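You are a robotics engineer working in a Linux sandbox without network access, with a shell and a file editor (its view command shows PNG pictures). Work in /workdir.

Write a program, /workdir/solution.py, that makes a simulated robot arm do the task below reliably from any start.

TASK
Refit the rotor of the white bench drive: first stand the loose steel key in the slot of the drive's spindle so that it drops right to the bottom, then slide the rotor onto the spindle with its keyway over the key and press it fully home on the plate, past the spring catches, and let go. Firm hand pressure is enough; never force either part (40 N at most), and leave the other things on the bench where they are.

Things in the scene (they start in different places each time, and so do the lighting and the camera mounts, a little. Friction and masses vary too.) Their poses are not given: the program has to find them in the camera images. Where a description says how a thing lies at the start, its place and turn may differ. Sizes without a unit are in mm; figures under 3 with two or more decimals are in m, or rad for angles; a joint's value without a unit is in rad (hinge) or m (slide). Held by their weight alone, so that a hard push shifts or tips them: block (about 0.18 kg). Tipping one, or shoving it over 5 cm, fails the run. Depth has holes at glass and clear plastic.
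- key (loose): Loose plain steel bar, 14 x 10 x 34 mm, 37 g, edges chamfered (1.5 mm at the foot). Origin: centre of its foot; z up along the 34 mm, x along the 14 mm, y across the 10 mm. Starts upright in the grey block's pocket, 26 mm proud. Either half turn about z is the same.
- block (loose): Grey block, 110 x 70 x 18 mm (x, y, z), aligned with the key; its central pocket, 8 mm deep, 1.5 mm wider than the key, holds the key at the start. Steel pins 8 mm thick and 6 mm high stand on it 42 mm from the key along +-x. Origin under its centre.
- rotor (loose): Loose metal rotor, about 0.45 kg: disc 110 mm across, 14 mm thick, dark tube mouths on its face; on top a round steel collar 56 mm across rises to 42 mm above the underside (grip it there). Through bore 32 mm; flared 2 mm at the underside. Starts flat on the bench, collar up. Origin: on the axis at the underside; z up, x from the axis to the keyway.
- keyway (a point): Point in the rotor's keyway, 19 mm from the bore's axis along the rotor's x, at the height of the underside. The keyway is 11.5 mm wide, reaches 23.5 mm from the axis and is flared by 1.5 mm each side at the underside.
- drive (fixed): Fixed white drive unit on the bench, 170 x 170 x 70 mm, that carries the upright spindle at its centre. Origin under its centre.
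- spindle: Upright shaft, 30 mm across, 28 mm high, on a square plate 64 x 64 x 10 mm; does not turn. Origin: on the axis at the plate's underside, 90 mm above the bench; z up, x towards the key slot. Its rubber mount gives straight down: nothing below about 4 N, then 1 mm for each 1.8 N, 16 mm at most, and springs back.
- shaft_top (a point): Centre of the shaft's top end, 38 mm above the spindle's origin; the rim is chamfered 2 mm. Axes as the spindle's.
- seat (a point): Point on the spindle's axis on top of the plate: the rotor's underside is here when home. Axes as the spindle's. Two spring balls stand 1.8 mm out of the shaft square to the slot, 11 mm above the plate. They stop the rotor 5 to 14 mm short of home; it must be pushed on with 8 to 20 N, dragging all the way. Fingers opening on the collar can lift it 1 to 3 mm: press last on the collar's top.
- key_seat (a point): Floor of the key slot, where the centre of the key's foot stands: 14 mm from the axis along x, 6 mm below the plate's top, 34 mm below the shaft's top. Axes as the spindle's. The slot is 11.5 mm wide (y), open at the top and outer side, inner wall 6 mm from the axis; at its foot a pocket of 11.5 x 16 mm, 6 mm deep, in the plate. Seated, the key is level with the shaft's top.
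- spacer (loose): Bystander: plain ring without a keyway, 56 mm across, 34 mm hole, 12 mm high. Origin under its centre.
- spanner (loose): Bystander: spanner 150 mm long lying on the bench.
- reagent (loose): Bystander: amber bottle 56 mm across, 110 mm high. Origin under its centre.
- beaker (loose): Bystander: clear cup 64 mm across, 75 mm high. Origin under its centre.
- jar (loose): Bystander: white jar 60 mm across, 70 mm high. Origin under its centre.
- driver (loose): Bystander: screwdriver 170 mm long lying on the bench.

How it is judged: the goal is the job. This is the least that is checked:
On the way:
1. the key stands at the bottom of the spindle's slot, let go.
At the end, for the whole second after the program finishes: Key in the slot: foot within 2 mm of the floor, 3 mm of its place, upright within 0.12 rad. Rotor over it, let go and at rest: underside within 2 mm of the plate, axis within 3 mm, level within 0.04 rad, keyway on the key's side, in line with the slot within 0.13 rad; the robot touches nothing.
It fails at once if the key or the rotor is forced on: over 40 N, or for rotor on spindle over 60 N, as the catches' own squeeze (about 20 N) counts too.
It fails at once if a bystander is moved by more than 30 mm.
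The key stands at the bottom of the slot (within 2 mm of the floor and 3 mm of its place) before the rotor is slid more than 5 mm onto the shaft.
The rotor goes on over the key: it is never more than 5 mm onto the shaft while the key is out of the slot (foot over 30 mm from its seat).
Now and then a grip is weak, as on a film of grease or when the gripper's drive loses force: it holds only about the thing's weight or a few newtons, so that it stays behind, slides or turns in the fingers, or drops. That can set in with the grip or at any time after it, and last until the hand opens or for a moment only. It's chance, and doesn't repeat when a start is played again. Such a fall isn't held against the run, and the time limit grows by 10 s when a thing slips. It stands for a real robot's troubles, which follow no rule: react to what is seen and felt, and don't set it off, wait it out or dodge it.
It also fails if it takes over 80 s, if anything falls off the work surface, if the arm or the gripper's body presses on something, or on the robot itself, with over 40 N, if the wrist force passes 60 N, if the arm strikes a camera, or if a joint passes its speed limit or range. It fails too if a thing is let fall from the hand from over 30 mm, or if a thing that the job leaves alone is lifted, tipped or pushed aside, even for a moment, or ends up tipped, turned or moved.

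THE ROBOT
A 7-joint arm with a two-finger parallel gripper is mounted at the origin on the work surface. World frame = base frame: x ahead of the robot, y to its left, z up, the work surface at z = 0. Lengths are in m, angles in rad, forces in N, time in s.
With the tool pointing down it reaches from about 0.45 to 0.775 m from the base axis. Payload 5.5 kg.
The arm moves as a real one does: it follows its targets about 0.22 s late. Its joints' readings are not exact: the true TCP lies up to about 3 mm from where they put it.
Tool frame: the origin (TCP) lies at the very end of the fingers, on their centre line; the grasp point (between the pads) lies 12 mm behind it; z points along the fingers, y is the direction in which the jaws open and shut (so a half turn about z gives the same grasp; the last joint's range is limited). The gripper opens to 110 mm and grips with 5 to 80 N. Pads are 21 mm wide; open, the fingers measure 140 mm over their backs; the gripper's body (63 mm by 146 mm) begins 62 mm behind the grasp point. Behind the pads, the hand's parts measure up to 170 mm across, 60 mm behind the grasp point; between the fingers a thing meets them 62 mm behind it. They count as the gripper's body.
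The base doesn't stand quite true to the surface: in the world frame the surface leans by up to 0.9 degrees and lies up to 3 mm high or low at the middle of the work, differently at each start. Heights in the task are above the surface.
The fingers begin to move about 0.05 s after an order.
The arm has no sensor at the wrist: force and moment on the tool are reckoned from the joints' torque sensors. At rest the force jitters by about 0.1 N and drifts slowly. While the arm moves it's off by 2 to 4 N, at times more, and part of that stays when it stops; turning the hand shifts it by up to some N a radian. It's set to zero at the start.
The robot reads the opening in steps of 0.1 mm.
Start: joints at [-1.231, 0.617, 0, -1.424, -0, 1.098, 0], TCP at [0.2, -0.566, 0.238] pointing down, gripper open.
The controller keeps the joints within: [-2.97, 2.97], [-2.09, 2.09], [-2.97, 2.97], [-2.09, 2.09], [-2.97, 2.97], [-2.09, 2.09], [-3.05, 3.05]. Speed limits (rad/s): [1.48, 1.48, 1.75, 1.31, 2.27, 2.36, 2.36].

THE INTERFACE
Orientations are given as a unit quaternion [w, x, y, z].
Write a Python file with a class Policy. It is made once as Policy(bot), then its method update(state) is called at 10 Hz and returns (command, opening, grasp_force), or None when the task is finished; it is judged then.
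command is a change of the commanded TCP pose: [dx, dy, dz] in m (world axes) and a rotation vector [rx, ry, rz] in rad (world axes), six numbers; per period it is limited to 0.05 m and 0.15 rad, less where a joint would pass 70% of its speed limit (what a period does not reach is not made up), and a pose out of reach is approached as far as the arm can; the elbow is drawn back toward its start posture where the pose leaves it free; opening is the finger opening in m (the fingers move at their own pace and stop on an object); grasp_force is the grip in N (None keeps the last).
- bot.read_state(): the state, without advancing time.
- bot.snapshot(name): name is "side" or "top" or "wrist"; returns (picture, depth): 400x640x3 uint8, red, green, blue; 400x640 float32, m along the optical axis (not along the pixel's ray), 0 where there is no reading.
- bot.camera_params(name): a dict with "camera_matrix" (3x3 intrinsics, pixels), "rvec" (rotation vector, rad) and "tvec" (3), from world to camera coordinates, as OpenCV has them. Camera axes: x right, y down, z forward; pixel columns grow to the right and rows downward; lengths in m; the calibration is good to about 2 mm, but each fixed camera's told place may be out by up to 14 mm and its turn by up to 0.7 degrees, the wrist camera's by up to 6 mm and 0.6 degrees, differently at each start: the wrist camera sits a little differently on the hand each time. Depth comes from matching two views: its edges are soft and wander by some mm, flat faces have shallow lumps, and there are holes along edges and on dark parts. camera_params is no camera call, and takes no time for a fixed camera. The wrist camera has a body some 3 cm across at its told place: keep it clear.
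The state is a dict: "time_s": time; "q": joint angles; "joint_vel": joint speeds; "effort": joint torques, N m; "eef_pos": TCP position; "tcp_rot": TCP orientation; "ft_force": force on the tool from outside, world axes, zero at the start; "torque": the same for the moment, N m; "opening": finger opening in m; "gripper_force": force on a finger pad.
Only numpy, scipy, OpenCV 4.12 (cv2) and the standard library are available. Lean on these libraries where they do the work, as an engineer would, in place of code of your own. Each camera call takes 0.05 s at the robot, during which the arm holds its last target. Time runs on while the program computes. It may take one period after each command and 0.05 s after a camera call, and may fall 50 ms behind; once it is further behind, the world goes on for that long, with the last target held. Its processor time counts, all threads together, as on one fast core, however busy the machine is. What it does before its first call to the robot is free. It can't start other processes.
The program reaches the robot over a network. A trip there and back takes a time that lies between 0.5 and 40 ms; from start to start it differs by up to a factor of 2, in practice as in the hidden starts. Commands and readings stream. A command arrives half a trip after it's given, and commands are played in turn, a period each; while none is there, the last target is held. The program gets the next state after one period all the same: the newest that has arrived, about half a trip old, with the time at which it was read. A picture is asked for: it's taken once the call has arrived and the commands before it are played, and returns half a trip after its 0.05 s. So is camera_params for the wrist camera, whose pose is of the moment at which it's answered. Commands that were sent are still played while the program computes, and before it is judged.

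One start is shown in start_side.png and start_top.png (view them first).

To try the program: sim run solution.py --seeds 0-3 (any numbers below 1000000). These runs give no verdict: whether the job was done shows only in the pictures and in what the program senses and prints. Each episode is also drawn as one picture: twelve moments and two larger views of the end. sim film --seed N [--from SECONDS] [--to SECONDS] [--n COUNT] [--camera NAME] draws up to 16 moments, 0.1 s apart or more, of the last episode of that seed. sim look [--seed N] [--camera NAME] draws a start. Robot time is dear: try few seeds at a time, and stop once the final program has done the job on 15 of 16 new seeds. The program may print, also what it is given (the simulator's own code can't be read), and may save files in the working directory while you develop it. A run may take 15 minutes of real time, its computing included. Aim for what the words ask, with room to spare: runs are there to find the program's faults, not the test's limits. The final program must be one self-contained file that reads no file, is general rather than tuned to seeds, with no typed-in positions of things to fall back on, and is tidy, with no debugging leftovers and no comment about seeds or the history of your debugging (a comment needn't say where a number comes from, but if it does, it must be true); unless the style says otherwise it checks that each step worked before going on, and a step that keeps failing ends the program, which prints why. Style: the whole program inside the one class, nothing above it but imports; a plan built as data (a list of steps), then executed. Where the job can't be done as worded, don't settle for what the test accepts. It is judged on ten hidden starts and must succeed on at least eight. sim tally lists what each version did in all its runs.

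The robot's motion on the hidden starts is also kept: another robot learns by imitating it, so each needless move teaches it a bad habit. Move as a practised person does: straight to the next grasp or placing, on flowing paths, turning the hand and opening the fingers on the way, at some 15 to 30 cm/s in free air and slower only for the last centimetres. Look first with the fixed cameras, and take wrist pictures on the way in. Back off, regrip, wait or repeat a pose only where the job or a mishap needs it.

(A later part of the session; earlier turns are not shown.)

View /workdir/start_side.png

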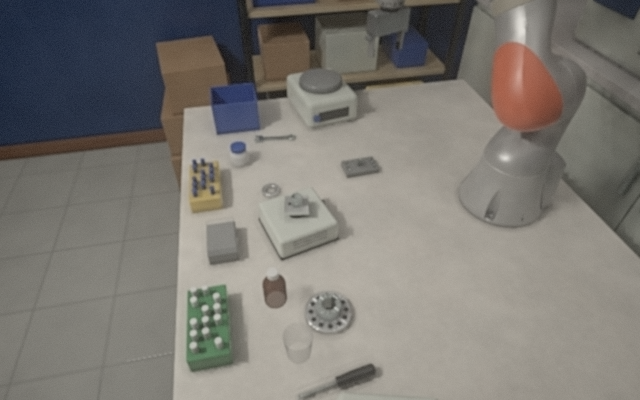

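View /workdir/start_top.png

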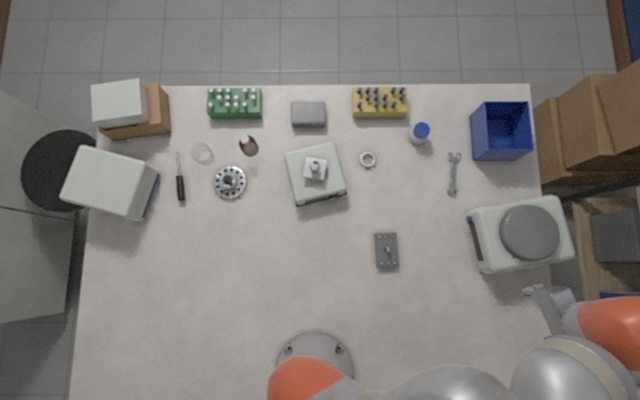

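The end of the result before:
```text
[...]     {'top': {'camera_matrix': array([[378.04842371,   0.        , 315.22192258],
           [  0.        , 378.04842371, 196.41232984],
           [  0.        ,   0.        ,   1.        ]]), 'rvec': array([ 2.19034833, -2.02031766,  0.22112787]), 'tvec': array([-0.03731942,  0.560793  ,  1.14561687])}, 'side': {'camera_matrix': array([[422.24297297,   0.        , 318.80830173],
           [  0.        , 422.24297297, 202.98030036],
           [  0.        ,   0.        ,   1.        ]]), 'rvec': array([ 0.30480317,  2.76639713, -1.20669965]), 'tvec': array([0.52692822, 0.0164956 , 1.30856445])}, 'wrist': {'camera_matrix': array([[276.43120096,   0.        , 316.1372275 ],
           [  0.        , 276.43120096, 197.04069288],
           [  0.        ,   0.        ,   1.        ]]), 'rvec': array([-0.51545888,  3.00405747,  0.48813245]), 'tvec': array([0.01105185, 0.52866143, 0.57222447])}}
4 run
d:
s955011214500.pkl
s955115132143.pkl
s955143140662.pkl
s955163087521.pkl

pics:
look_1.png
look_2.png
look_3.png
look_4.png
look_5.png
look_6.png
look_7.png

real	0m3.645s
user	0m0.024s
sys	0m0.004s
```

```bash
cd /workdir; cat > u.py <<'E'
import numpy as np,cv2,pickle,glob
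from scipy.spatial.transform import Rotation as Ro
np.set_printoptions(precision=4,suppress=True,linewidth=160)
def cloud(dep,p):
    K=p['camera_matrix'];R=cv2.Rodrigues(np.array(p['rvec']))[0];t=np.array(p['tvec'])
    v,u=np.mgrid[:400,:640]
    P=np.dstack([(u-K[0,2])/K[0,0]*dep,(v-K[1,2])/K[1,1]*dep,dep])
    return (P-t)@R
def cm(z,lo,hi,bad=None):
    i=cv2.applyColorMap(np.clip((z-lo)/(hi-lo)*255,0,255).astype('uint8'),cv2.COLORMAP_TURBO)
    if bad is not None:i[bad]=0
    return i
E
python3 -c "
from u import *
rows=[]
for f in sorted(glob.glob('d/s*.pkl')):
    o=pickle.load(open(f,'rb'))
    (im,d),p=o['top'];P=cloud(d,p)
    rows.append(np.hstack([cv2.resize(x[90:300,150:490],None,fx=2.4,fy=2.4,interpolation=cv2.INTER_CUBIC) for x in (im[...,::-1],cm(P[...,2],-.02,.13,d==0))]))
    for n in ('top','side'):
        p=o[n][1];R=cv2.Rodrigues(p['rvec'])[0];print(n,-R.T@p['tvec'])
    (im,d),p=o['wrist'];R=cv2.Rodrigues(p['rvec'])[0];c=-R.T@p['tvec'];st=o['st']
    T=Ro.from_quat(st['tcp_rot'],scalar_first=True).as_matrix()
    print(T.T@(c-st['eef_pos']));print(T.T@R.T)
print(T)
cv2.imwrite('m.png',np.vstack(rows[:3]))
rows=[]
for f in sorted(glob.glob('d/s*.pkl')):
    o=pickle.load(open(f,'rb'))
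    (im,d),p=o['wrist'];P=cloud(d,p)
    rows.append(np.hstack([im[...,::-1],cm(d,.05,.5,d==0)]))
cv2.imwrite('m2.png',np.vstack(rows))
"
```

View /workdir/m.png

View /workdir/m2.png

```text
top [0.3088 0.0039 1.2465]
side [0.717  0.8296 0.908 ]
[-0.0829  0.0113 -0.1377]
[[-0.0001  0.948   0.3182]
 [-1.      0.     -0.0005]
 [-0.0005 -0.3182  0.948 ]]
top [ 0.3056 -0.0048  1.241 ]
side [0.6876 0.8444 0.8688]
[-0.0829  0.0114 -0.1377]
[[-0.0002  0.948   0.3182]
 [-1.      0.     -0.0006]
 [-0.0005 -0.3182  0.948 ]]
top [0.309  0.0048 1.2364]
side [0.7318 0.8309 0.8733]
[-0.0829  0.0114 -0.1377]
[[-0.0001  0.948   0.3182]
 [-1.      0.     -0.0005]
 [-0.0005 -0.3182  0.948 ]]
top [ 0.3072 -0.0072  1.2385]
side [0.744  0.8026 0.8903]
[-0.0829  0.0113 -0.1377]
[[-0.0001  0.948   0.3182]
 [-1.      0.     -0.0005]
 [-0.0005 -0.3182  0.948 ]]
[[-0.3333  0.9428  0.0005]
 [ 0.9428  0.3333 -0.0015]
 [-0.0016  0.     -1.    ]]
```

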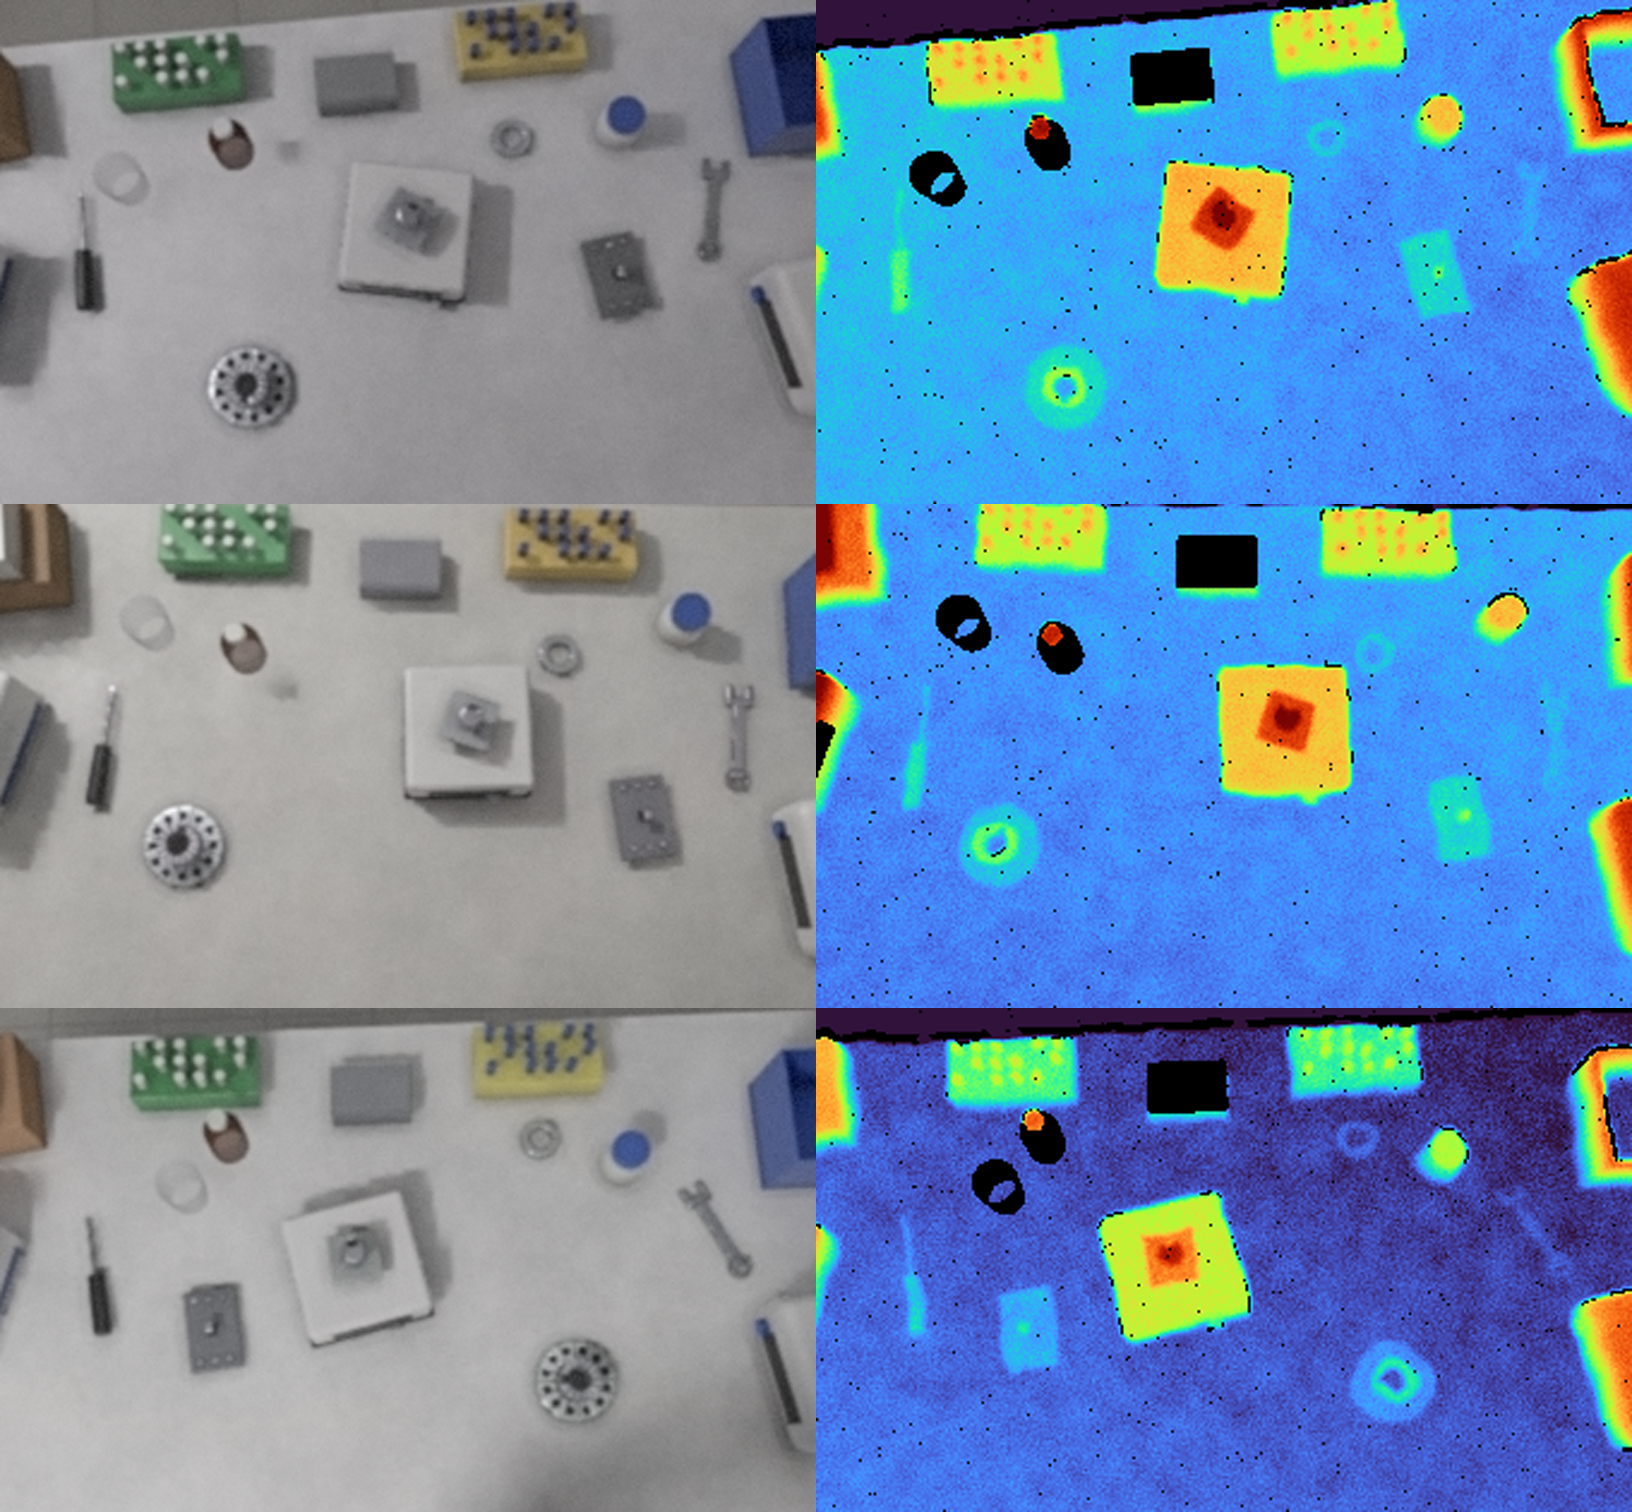

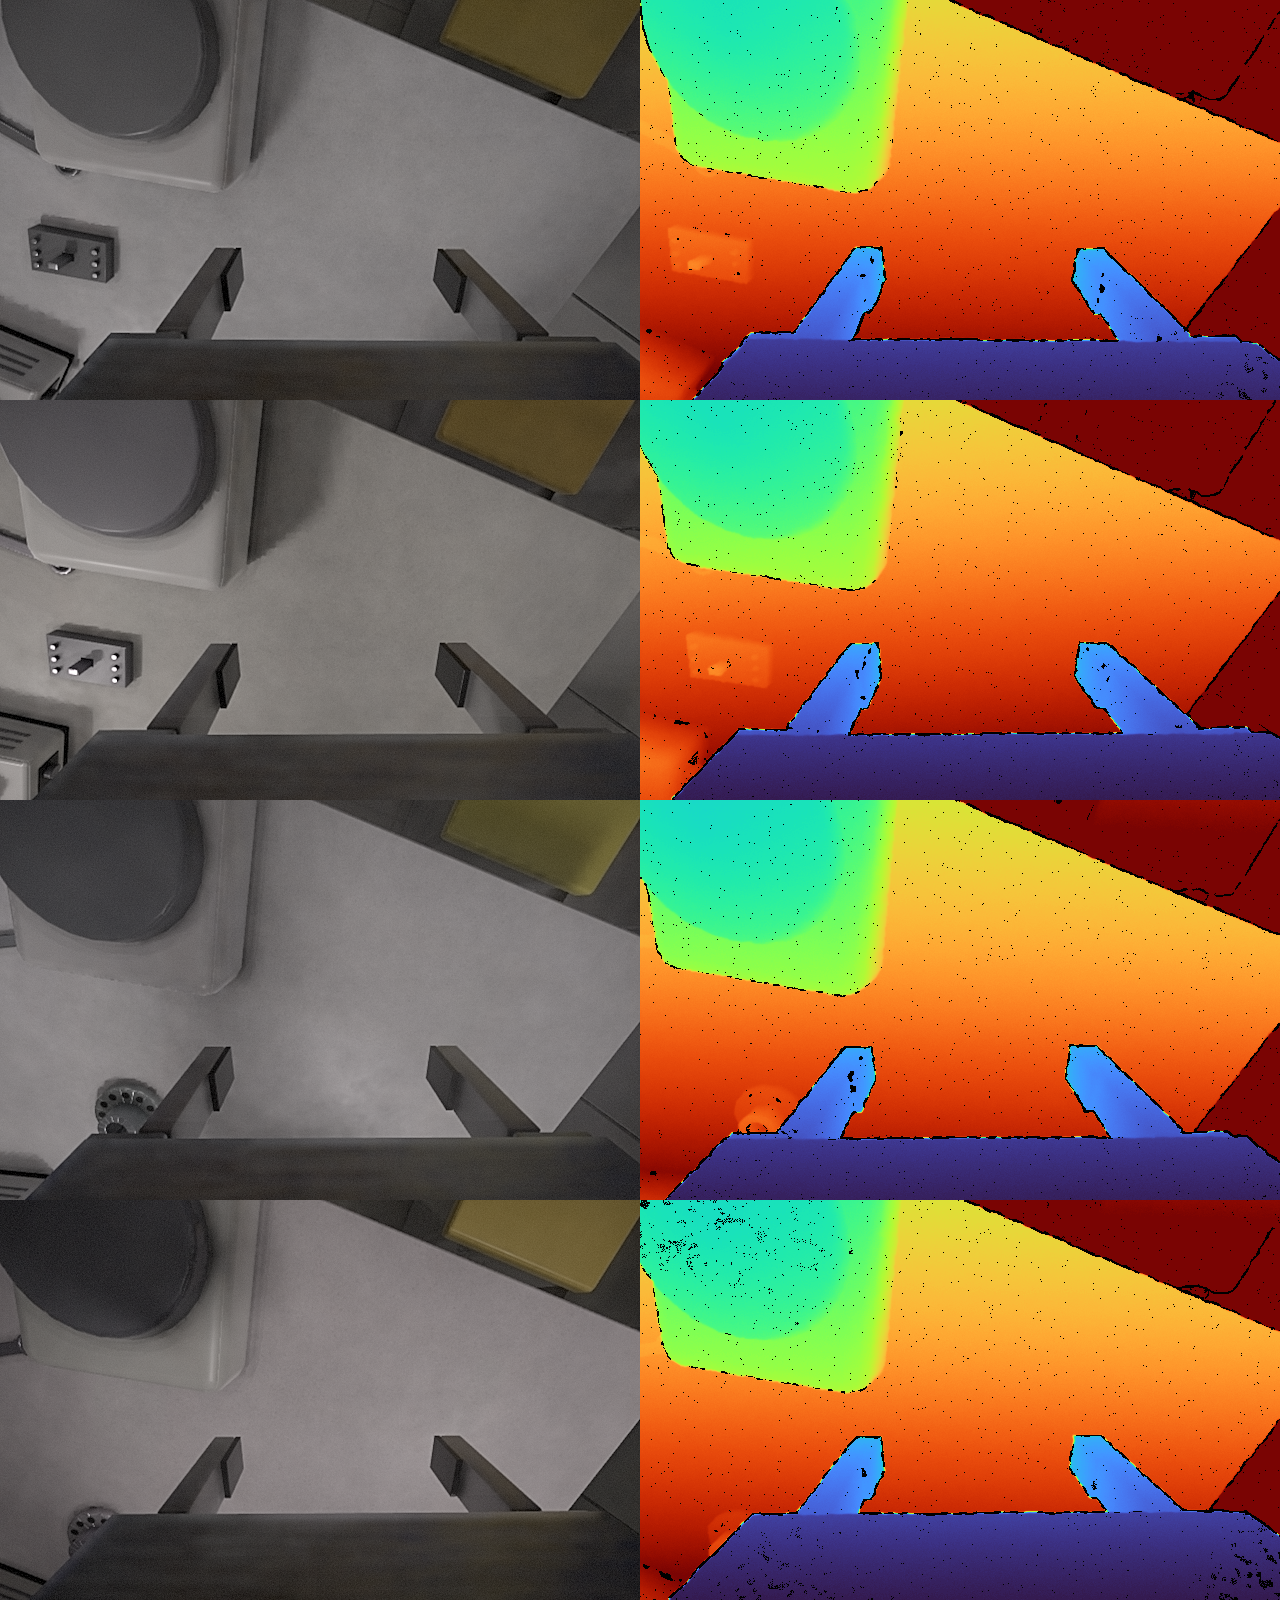

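```bash
cd /workdir; cat > cap1.py <<'E'
import numpy as np, pickle, time, cv2
from scipy.spatial.transform import Rotation as Ro
from scipy import ndimage
def cloud(dep,p):
    K=p['camera_matrix'];R=cv2.Rodrigues(np.array(p['rvec']))[0];t=np.array(p['tvec'])
    v,u=np.mgrid[:400,:640]
    P=np.dstack([(u-K[0,2])/K[0,0]*dep,(v-K[1,2])/K[1,1]*dep,dep])
    return (P-t)@R
def coarse(d,p):
    P=cloud(d,p); r=np.hypot(P[...,0],P[...,1])
    ok=(d>0)&(r>.3)&(P[...,0]>.2)&(P[...,0]<.85)&(abs(P[...,1])<.5)
    Q=P[ok][::7];A=np.c_[Q[:,:2],np.ones(len(Q))];c=np.array([0,0,np.median(Q[:,2])])
    for t in(.02,.01,.005,.004):
        m=abs(Q[:,2]-A@c)<t;c=np.linalg.lstsq(A[m],Q[m,2],rcond=None)[0]
    h=P[...,2]-P[...,:2]@c[:2]-c[2];h[~ok]=0
    h=cv2.medianBlur(h.astype('f4'),3)
    lab,n=ndimage.label(h>.008);out={}
    for i in range(1,n+1):
        m=(lab==i)&ok
        if m.sum()<300:continue
        q=P[m];hh=h[m];md=np.median(hh);s=abs(hh-md)<.005
        (cx,cy),(a,b),an=cv2.minAreaRect(q[s,:2].astype('f4'))
        if a<b:a,b,an=b,a,an+90
        if abs(md-.07)<.01 and abs(b-.17)<.03 and a<.2:
            s=hh>.09;(cx,cy),(a,b),an=cv2.minAreaRect(q[s,:2].astype('f4'));out['sp']=(cx,cy,np.radians(an))
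        elif md<.025 and abs(a-.11)<.015 and abs(b-.07)<.015: out['bl']=(cx,cy,np.radians(an))
        elif md<.025 and abs(a-.11)<.015 and abs(b-.11)<.015: out['ro']=(cx,cy,0)
    return out
def down(y): return Ro.from_euler('z',y)*Ro.from_euler('x',np.pi)
class Policy:
    def __init__(s,bot): s.b=bot; s.g=s.run(); s.log=[]; s.pics=[]; s.op=.11
    def update(s,st):
        s.st=st; 
        try: c=next(s.g)
        except StopIteration:
            pickle.dump((s.o,s.log,s.pics),open('/workdir/d/v%d.pkl'%(time.time_ns()%10**13),'wb'));return None
        s.log.append((st,s.p.copy(),s.y))
        return c,s.op,40
    def snap(s,tag):
        a=s.b.read_state();p0=s.b.camera_params('wrist');a1=s.b.read_state();im=s.b.snapshot('wrist');b=s.b.read_state();p=s.b.camera_params('wrist')
        s.pics.append(dict(tag=tag,im=im,p0=p0,p=p,a=a,a1=a1,b=b,c=s.b.read_state()))
    def go(s,p,y,w=6,snap=None):
        p=np.array(p);p0=s.p.copy();y0=s.y
        n=int(max(np.linalg.norm(p-p0)/.02,abs(y-y0)/.07))+4
        for i in range(1,n+1):
            u=i/n;u=u*u*(3-2*u);q=p0+(p-p0)*u;yy=y0+(y-y0)*u
            c=np.r_[q-s.p,0,0,yy-s.y];s.p=q;s.y=yy
            if snap and i==n-2:s.snap(snap)
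            yield c
        for i in range(w): yield np.zeros(6)
    def run(s):
        s.o={n:(s.b.snapshot(n),s.b.camera_params(n)) for n in('top','side')}
        f=coarse(s.o['top'][0][1],s.o['top'][1]);print(f);s.o['f']=f
        s.p=s.st['eef_pos'].copy();T=Ro.from_quat(s.st['tcp_rot'],scalar_first=True).as_matrix();s.y=np.arctan2(T[1,0],T[0,0])
        s.snap('start')
        for k in sorted(f,key=lambda k:f[k][1]):
            x,y,a=f[k];nom=np.pi+np.arctan2(y,x);per=np.pi/2 if k=='sp' else np.pi
            a=nom+(a-nom+per/2)%per-per/2
            z={'sp':.128,'bl':.044,'ro':.042}[k]
            s.op={'sp':.01,'bl':.04,'ro':.085}[k]
            yield from s.go([x,y,.23],a); s.snap(k+'hi')
            yield from s.go([x,y,z+.06],a,snap=k+'mov'); s.snap(k+'60')
            yield from s.go([x,y,z+.025],a); s.snap(k+'25')
            if k!='bl':
                yield from s.go([x,y,z+.06],a+np.pi/2); s.snap(k+'60b')
                yield from s.go([x,y,z+.06],a-np.pi/2); s.snap(k+'60c')
            yield from s.go([x,y,.2],a,w=0)
E
time sim run cap1.py --seeds 1-3; ls d pics
```

```text
seed 1: ran (41.22 s)
  peaks (forces smoothed over 0.04 s; joint_speed as a share of its limit): {'wrist_N': 1.51, 'joint_speed': 0.38}
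  printed:
    {'sp': (0.5653907656669617, 0.06536217778921127, np.float64(0.1344439784810635)), 'bl': (0.49015629291534424, 0.26723790168762207, np.float64(0.11210965263760136)), 'ro': (0.39637959003448486, -0.22272935509681702, 0)}
seed 2: ran (41.71 s)
  peaks (forces smoothed over 0.04 s; joint_speed as a share of its limit): {'wrist_N': 1.54, 'joint_speed': 0.43}
  printed:
    {'sp': (0.6163332462310791, -0.028487570583820343, np.float64(0.8541238316460876)), 'bl': (0.5294687747955322, -0.31123360991477966, np.float64(0.10109000803431469)), 'ro': (0.42764341831207275, 0.20405176281929016, 0)}
seed 3: ran (42.1 s)
  peaks (forces smoothed over 0.04 s; joint_speed as a share of its limit): {'wrist_N': 1.52, 'joint_speed': 0.38}
  printed:
    {'sp': (0.5924803018569946, -0.08630499243736267, np.float64(1.2978380277122061)), 'bl': (0.4819627106189728, -0.3277979791164398, np.float64(0.18194893001843573)), 'ro': (0.4328029155731201, 0.29470422863960266, 0)}
seed 1 drawn, picture: /workdir/pics/film_7_1.png
seed 2 drawn, picture: /workdir/pics/film_7_2.png
seed 3 drawn, picture: /workdir/pics/film_7_3.png
3 run
d:
s955011214500.pkl
s955115132143.pkl
s955143140662.pkl
s955163087521.pkl
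v1070566313092.pkl
v1070642663517.pkl
v1072407753302.pkl

pics:
film_7_1.png
film_7_2.png
film_7_3.png
look_1.png
look_2.png
look_3.png
look_4.png
look_5.png
look_6.png
look_7.png

real	0m40.851s
user	0m0.029s
sys	0m0.000s
```

```bash
cd /workdir; python3 -c "
from u import *
for j,f in enumerate(sorted(glob.glob('d/v*.pkl'))):
    o,log,pics=pickle.load(open(f,'rb'))
    D={p['tag']:p for p in pics}
    rows=[]
    for t in (['blhi','bl60','bl25'],['sphi','sp60','sp25'],['sp60b','sp60c','spmov'],['rohi','ro60','ro25']):
        rows.append(np.hstack([D[k]['im'][0][...,::-1] for k in t]))
    cv2.imwrite(f'm{j}.png',np.vstack(rows))
    for p in pics[:4]: print(p['tag'],[round(p[k]['time_s'],4) for k in ('a','a1','b','c')])
for st,p,y in log[:90]: print(round(st['time_s'],3),p,(st['eef_pos']-p)*1e3,st['ft_force'],st['opening'])
"
```

View /workdir/m0.png

View /workdir/m1.png

```text
start [0.1167, 0.1167, 0.175, 0.1833]
blhi [3.1833, 3.2, 3.2583, 3.2667]
blmov [3.9667, 3.975, 4.0333, 4.0417]
bl60 [4.9417, 4.9583, 5.0167, 5.0167]
start [0.1083, 0.1167, 0.1667, 0.175]
rohi [3.075, 3.0917, 3.1417, 3.15]
romov [3.85, 3.8583, 3.9167, 3.925]
ro60 [4.825, 4.8333, 4.8917, 4.8917]
start [0.1167, 0.125, 0.175, 0.1833]
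blhi [3.1833, 3.1917, 3.25, 3.2583]
blmov [3.9583, 3.975, 4.025, 4.0333]
bl60 [4.9333, 4.9417, 5.0, 5.0083]
0.0 [ 0.2017 -0.5644  0.2375] [-1.6683 -1.2886  0.038 ] [0. 0. 0.] 0.11055000000000001
0.283 [ 0.2065 -0.5607  0.2374] [-6.4262 -4.9847  0.1543] [-0.373  -0.0842 -0.2109] 0.10362
0.383 [ 0.2142 -0.5548  0.2372] [-13.5171 -10.4385   0.3053] [-0.4944 -0.5346 -0.0215] 0.06831
0.483 [ 0.2244 -0.5469  0.237 ] [-21.5412 -16.6239   0.4701] [-0.783  -0.7312  0.0001] 0.04378
0.583 [ 0.2369 -0.5372  0.2367] [-29.4463 -22.7593   0.6435] [-0.9456 -1.3241 -0.019 ] 0.04048
0.683 [ 0.2515 -0.5259  0.2363] [-36.7828 -28.5054   0.8225] [-0.8439 -1.04   -0.1181] 0.04004
0.783 [ 0.2677 -0.5134  0.236 ] [-43.3141 -33.684    0.9824] [-2.1617 -2.2583 -0.323 ] 0.04004
0.883 [ 0.2854 -0.4997  0.2356] [-48.9977 -38.2085   1.1088] [-0.7586 -1.2365 -0.1168] 0.04004
0.983 [ 0.3042 -0.4852  0.2351] [-53.7486 -42.049    1.218 ] [-0.5852 -1.25    0.5454] 0.04004
1.083 [ 0.3239 -0.47    0.2347] [-57.6289 -45.1875   1.3053] [-1.2882 -2.0653  0.4652] 0.04004
1.183 [ 0.3442 -0.4543  0.2342] [-60.6151 -47.6351   1.3542] [-1.7213 -1.1777 -0.1284] 0.04004
1.283 [ 0.3647 -0.4385  0.2338] [-62.6976 -49.3727   1.4041] [-1.0908 -1.461  -0.0892] 0.04004
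1.383 [ 0.3853 -0.4226  0.2333] [-63.8681 -50.4297   1.4558] [ 0.0003  0.4307 -0.8077] 0.04004
1.483 [ 0.4055 -0.407   0.2328] [-64.1793 -50.7015   1.4401] [-0.6069 -0.8464 -0.5966] 0.04004
1.583 [ 0.4252 -0.3918  0.2324] [-63.6047 -50.2639   1.4102] [-1.1352 -0.555   0.1116] 0.04004
1.683 [ 0.4441 -0.3772  0.2319] [-62.0983 -49.1629   1.3867] [-1.1794  0.247  -0.4899] 0.04004
1.783 [ 0.4617 -0.3636  0.2315] [-59.7    -47.3033   1.3371] [-0.9884  0.9253 -0.7151] 0.04004
1.883 [ 0.478  -0.351   0.2312] [-56.422  -44.7285   1.2759] [-0.843   0.8181  0.3556] 0.04004
1.983 [ 0.4925 -0.3398  0.2308] [-52.232  -41.4245   1.1937] [ 0.2454  0.7544 -0.2879] 0.04004
2.083 [ 0.5051 -0.3301  0.2306] [-47.1225 -37.3743   1.089 ] [-0.9523  0.8402 -0.0142] 0.04004
2.183 [ 0.5153 -0.3222  0.2303] [-41.1293 -32.62     0.968 ] [-0.7181  1.1463  0.4708] 0.04004
2.283 [ 0.523  -0.3162  0.2301] [-34.2158 -27.1389   0.8132] [-0.2965  1.229  -0.1673] 0.04004
2.383 [ 0.5278 -0.3125  0.23  ] [-26.4053 -20.9412   0.6198] [-0.2236  0.8071  0.1679] 0.04004
2.483 [ 0.5295 -0.3112  0.23  ] [-17.6901 -14.0553   0.4289] [-0.139   1.5084 -1.4993] 0.04004
2.583 [ 0.5295 -0.3112  0.23  ] [-9.8094 -7.7967  0.2248] [-0.7626  1.5837 -0.3554] 0.04004
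2.683 [ 0.5295 -0.3112  0.23  ] [-4.6892 -3.7217  0.1054] [-0.8716  1.0441  0.9838] 0.04004
2.783 [ 0.5295 -0.3112  0.23  ] [-2.014  -1.5883  0.032 ] [0.1471 1.4696 0.1602] 0.04004
2.883 [ 0.5295 -0.3112  0.23  ] [-0.8322 -0.6467  0.0098] [-1.1159  1.4918 -0.5043] 0.04004
2.983 [ 0.5295 -0.3112  0.23  ] [-0.3318 -0.2617 -0.0092] [-1.0372  1.0516 -1.1306] 0.04004
3.083 [ 0.5295 -0.3112  0.23  ] [-0.1557 -0.1165 -0.0143] [-0.911   0.6234 -0.7675] 0.04004
3.183 [ 0.5295 -0.3112  0.2265] [-0.0752 -0.0404  3.5098] [-0.8002  0.7472 -0.6408] 0.04004
3.358 [ 0.5295 -0.3112  0.2169] [-0.0064 -0.0024 13.032 ] [-0.6137  0.7344 -0.0967] 0.04004
3.458 [ 0.5295 -0.3112  0.2028] [ 0.0433 -0.0176 25.8528] [0.0906 0.8293 0.7746] 0.04004
3.558 [ 0.5295 -0.3112  0.1856] [ 0.1097 -0.0498 38.4766] [0.0026 1.6559 2.2692] 0.04004
3.658 [ 0.5295 -0.3112  0.167 ] [ 0.1425 -0.0673 48.2902] [-0.9306  1.3991  1.2324] 0.04004
3.758 [ 0.5295 -0.3112  0.1484] [ 0.2585 -0.1383 54.2445] [-1.5122  1.4796  2.5238] 0.04004
3.858 [ 0.5295 -0.3112  0.1312] [ 0.3288 -0.1539 55.6232] [-0.1024  1.3402  1.8221] 0.04004
3.958 [ 0.5295 -0.3112  0.1171] [ 0.3689 -0.2054 52.4647] [-0.8879  1.33    0.8635] 0.04004
4.133 [ 0.5295 -0.3112  0.1075] [ 0.1884 -0.0939 35.0671] [-0.8362  1.2227  0.8772] 0.04004
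4.233 [ 0.5295 -0.3112  0.104 ] [ 0.1971 -0.1036 27.2275] [-0.4149  2.1848  1.4592] 0.04004
4.333 [ 0.5295 -0.3112  0.104 ] [ 0.1275 -0.0652 16.2739] [1.5637 1.483  0.0372] 0.04004
4.433 [ 0.5295 -0.3112  0.104 ] [0.0217 0.0065 8.0463] [-0.0452  2.5892  0.791 ] 0.04004
4.533 [ 0.5295 -0.3112  0.104 ] [-0.0328  0.0335  3.471 ] [-0.751   2.2561  1.7222] 0.04004
4.633 [ 0.5295 -0.3112  0.104 ] [-0.0287  0.0108  1.4322] [0.1346 2.1809 1.5245] 0.04004
4.733 [ 0.5295 -0.3112  0.104 ] [-0.0214  0.012   0.5754] [0.5861 1.9006 1.8235] 0.04004
4.833 [ 0.5295 -0.3112  0.104 ] [-0.0259  0.0047  0.2282] [0.8365 1.8342 1.5991] 0.04004
4.933 [ 0.5295 -0.3112  0.1004] [-0.0115 -0.0229  3.7394] [0.8305 1.668  1.6709] 0.04004
5.108 [ 0.5295 -0.3112  0.0917] [-0.0004 -0.0026 12.2675] [0.9473 1.6545 1.7874] 0.04004
5.208 [ 0.5295 -0.3112  0.0813] [ 0.0516 -0.0442 21.3176] [-0.2683  1.4289  2.8218] 0.04004
5.308 [ 0.5295 -0.3112  0.0726] [ 0.0946 -0.0552 25.7822] [-0.3047  2.0824  1.9458] 0.04004
5.408 [ 0.5295 -0.3112  0.069 ] [ 0.1093 -0.0718 22.2816] [-0.7755  2.1549  2.5308] 0.04004
5.508 [ 0.5295 -0.3112  0.069 ] [ 0.056  -0.0343 13.9652] [-1.0539  1.3949  0.3943] 0.04004
5.608 [ 0.5295 -0.3112  0.069 ] [-0.0005  0.0012  7.0961] [-0.2088  1.6777 -0.1101] 0.04004
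5.708 [ 0.5295 -0.3112  0.069 ] [-0.0508  0.0305  3.078 ] [-0.0365  0.8512  1.2592] 0.04004
5.808 [ 0.5295 -0.3112  0.069 ] [-0.0372  0.0317  1.2724] [-0.4927  1.2481  1.8246] 0.04004
5.908 [ 0.5295 -0.3112  0.069 ] [-0.0223  0.0064  0.5207] [-0.5712  1.7303  1.924 ] 0.04004
6.008 [ 0.5295 -0.3112  0.069 ] [-0.0168 -0.0141  0.212 ] [-0.7112  1.7503  2.0965] 0.04004
6.108 [ 0.5295 -0.3112  0.0727] [-0.0169 -0.0105 -3.5882] [-0.5844  1.8823  1.8533] 0.04004
6.283 [ 0.5295 -0.3112  0.0826] [ -0.05     0.0018 -13.5363] [-0.4988  1.7129  1.3291] 0.04004
6.383 [ 0.5295 -0.3112  0.0973] [ -0.0698   0.022  -26.8819] [-0.4029  1.4253 -0.3636] 0.04004
6.483 [ 0.5295 -0.3112  0.1151] [ -0.1014   0.0285 -40.0047] [-1.5573  1.4886 -2.5934] 0.04004
6.583 [ 0.5295 -0.3112  0.1345] [ -0.0501  -0.0189 -50.2699] [-0.4145  1.7545 -2.5076] 0.04004
6.683 [ 0.5295 -0.3112  0.1539] [  0.0583  -0.0816 -56.4313] [-0.0545  1.1979 -2.824 ] 0.04004
6.783 [ 0.5295 -0.3112  0.1717] [  0.1793  -0.1772 -57.9576] [ 0.1183  0.8694 -1.8946] 0.04004
6.883 [ 0.5295 -0.3112  0.1864] [  0.296   -0.242  -54.6297] [ 0.7744  2.2112 -1.0597] 0.04004
6.983 [ 0.5295 -0.3112  0.1963] [  0.3617  -0.2869 -46.3363] [-0.1664  1.2051 -0.1659] 0.04004
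7.083 [ 0.5295 -0.3112  0.2   ] [  0.3799  -0.2891 -33.046 ] [-0.9805  1.0949 -1.0883] 0.04004
7.183 [ 0.5302 -0.3087  0.2003] [ -0.4385  -2.7711 -19.2271] [-1.8547  1.7573  0.9989] 0.04004
7.283 [ 0.5324 -0.3015  0.201 ] [ -2.7163  -9.854  -10.2237] [-1.1959  1.1163  0.4053] 0.03322
7.383 [ 0.5359 -0.2903  0.2022] [ -5.9976 -20.1203  -6.072 ] [-0.1173  1.7431 -0.9427] 0.0132
7.483 [ 0.5404 -0.2756  0.2038] [ -9.5743 -31.4363  -4.9593] [-1.8798  0.5445 -1.4236] 0.010450000000000001
7.583 [ 0.5459 -0.2579  0.2057] [-12.9201 -42.2734  -5.1408] [-0.7528 -0.2871 -0.1234] 0.01001
7.683 [ 0.552  -0.2379  0.2078] [-15.7971 -51.7935  -5.7749] [-1.4126 -1.222  -0.3564] 0.01001
7.783 [ 0.5587 -0.2162  0.2101] [-18.1056 -59.7243  -6.4481] [-1.5855  0.2341 -0.7602] 0.01001
7.883 [ 0.5657 -0.1933  0.2125] [-19.8511 -65.8976  -7.0326] [-1.3909 -0.9459 -0.6742] 0.01001
7.983 [ 0.5729 -0.1699  0.215 ] [-21.0167 -70.2788  -7.4153] [-0.0706 -1.0312  0.3667] 0.01001
8.083 [ 0.5801 -0.1464  0.2175] [-21.7181 -72.81    -7.7104] [-0.8857  0.0054  0.2233] 0.01001
8.183 [ 0.5871 -0.1235  0.2199] [-21.822  -73.4813  -7.7801] [-0.6006  0.0309 -0.1136] 0.01001
8.283 [ 0.5938 -0.1018  0.2222] [-21.3909 -72.3171  -7.6575] [-0.0282 -0.5772 -0.1097] 0.01001
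8.383 [ 0.5999 -0.0818  0.2243] [-20.4505 -69.3224  -7.3376] [0.8132 0.36   0.4664] 0.01001
8.483 [ 0.6054 -0.0642  0.2262] [-18.9564 -64.4284  -6.8139] [ 0.4197 -0.5109  0.1947] 0.01001
8.583 [ 0.6099 -0.0494  0.2278] [-16.9366 -57.6538  -6.1033] [-0.2993  0.2664 -1.6305] 0.01001
8.683 [ 0.6134 -0.0382  0.229 ] [-14.3609 -49.0164  -5.1802] [ 0.3447  0.1246 -0.5339] 0.01001
8.783 [ 0.6156 -0.031   0.2297] [-11.2549 -38.4932  -4.0557] [ 0.9853 -0.3376 -0.7741] 0.01001
8.883 [ 0.6163 -0.0285  0.23  ] [ -7.6052 -26.1027  -2.7773] [ 0.6867  0.662  -1.2217] 0.01001
8.983 [ 0.6163 -0.0285  0.23  ] [ -4.2174 -14.5719  -1.5538] [0.6171 0.4592 0.5686] 0.01001
9.083 [ 0.6163 -0.0285  0.23  ] [-2.0077 -6.9739 -0.7524] [ 0.3399  0.8664 -0.2653] 0.01001
9.183 [ 0.6163 -0.0285  0.23  ] [-0.8687 -2.9457 -0.3302] [-0.1687 -1.4027 -0.5072] 0.01001
9.283 [ 0.6163 -0.0285  0.23  ] [-0.3648 -1.2153 -0.1487] [ 0.3314 -1.5277 -0.9086] 0.01001
9.383 [ 0.6163 -0.0285  0.23  ] [-0.1446 -0.5449 -0.0415] [-0.6785 -0.8445 -0.2235] 0.01001
```

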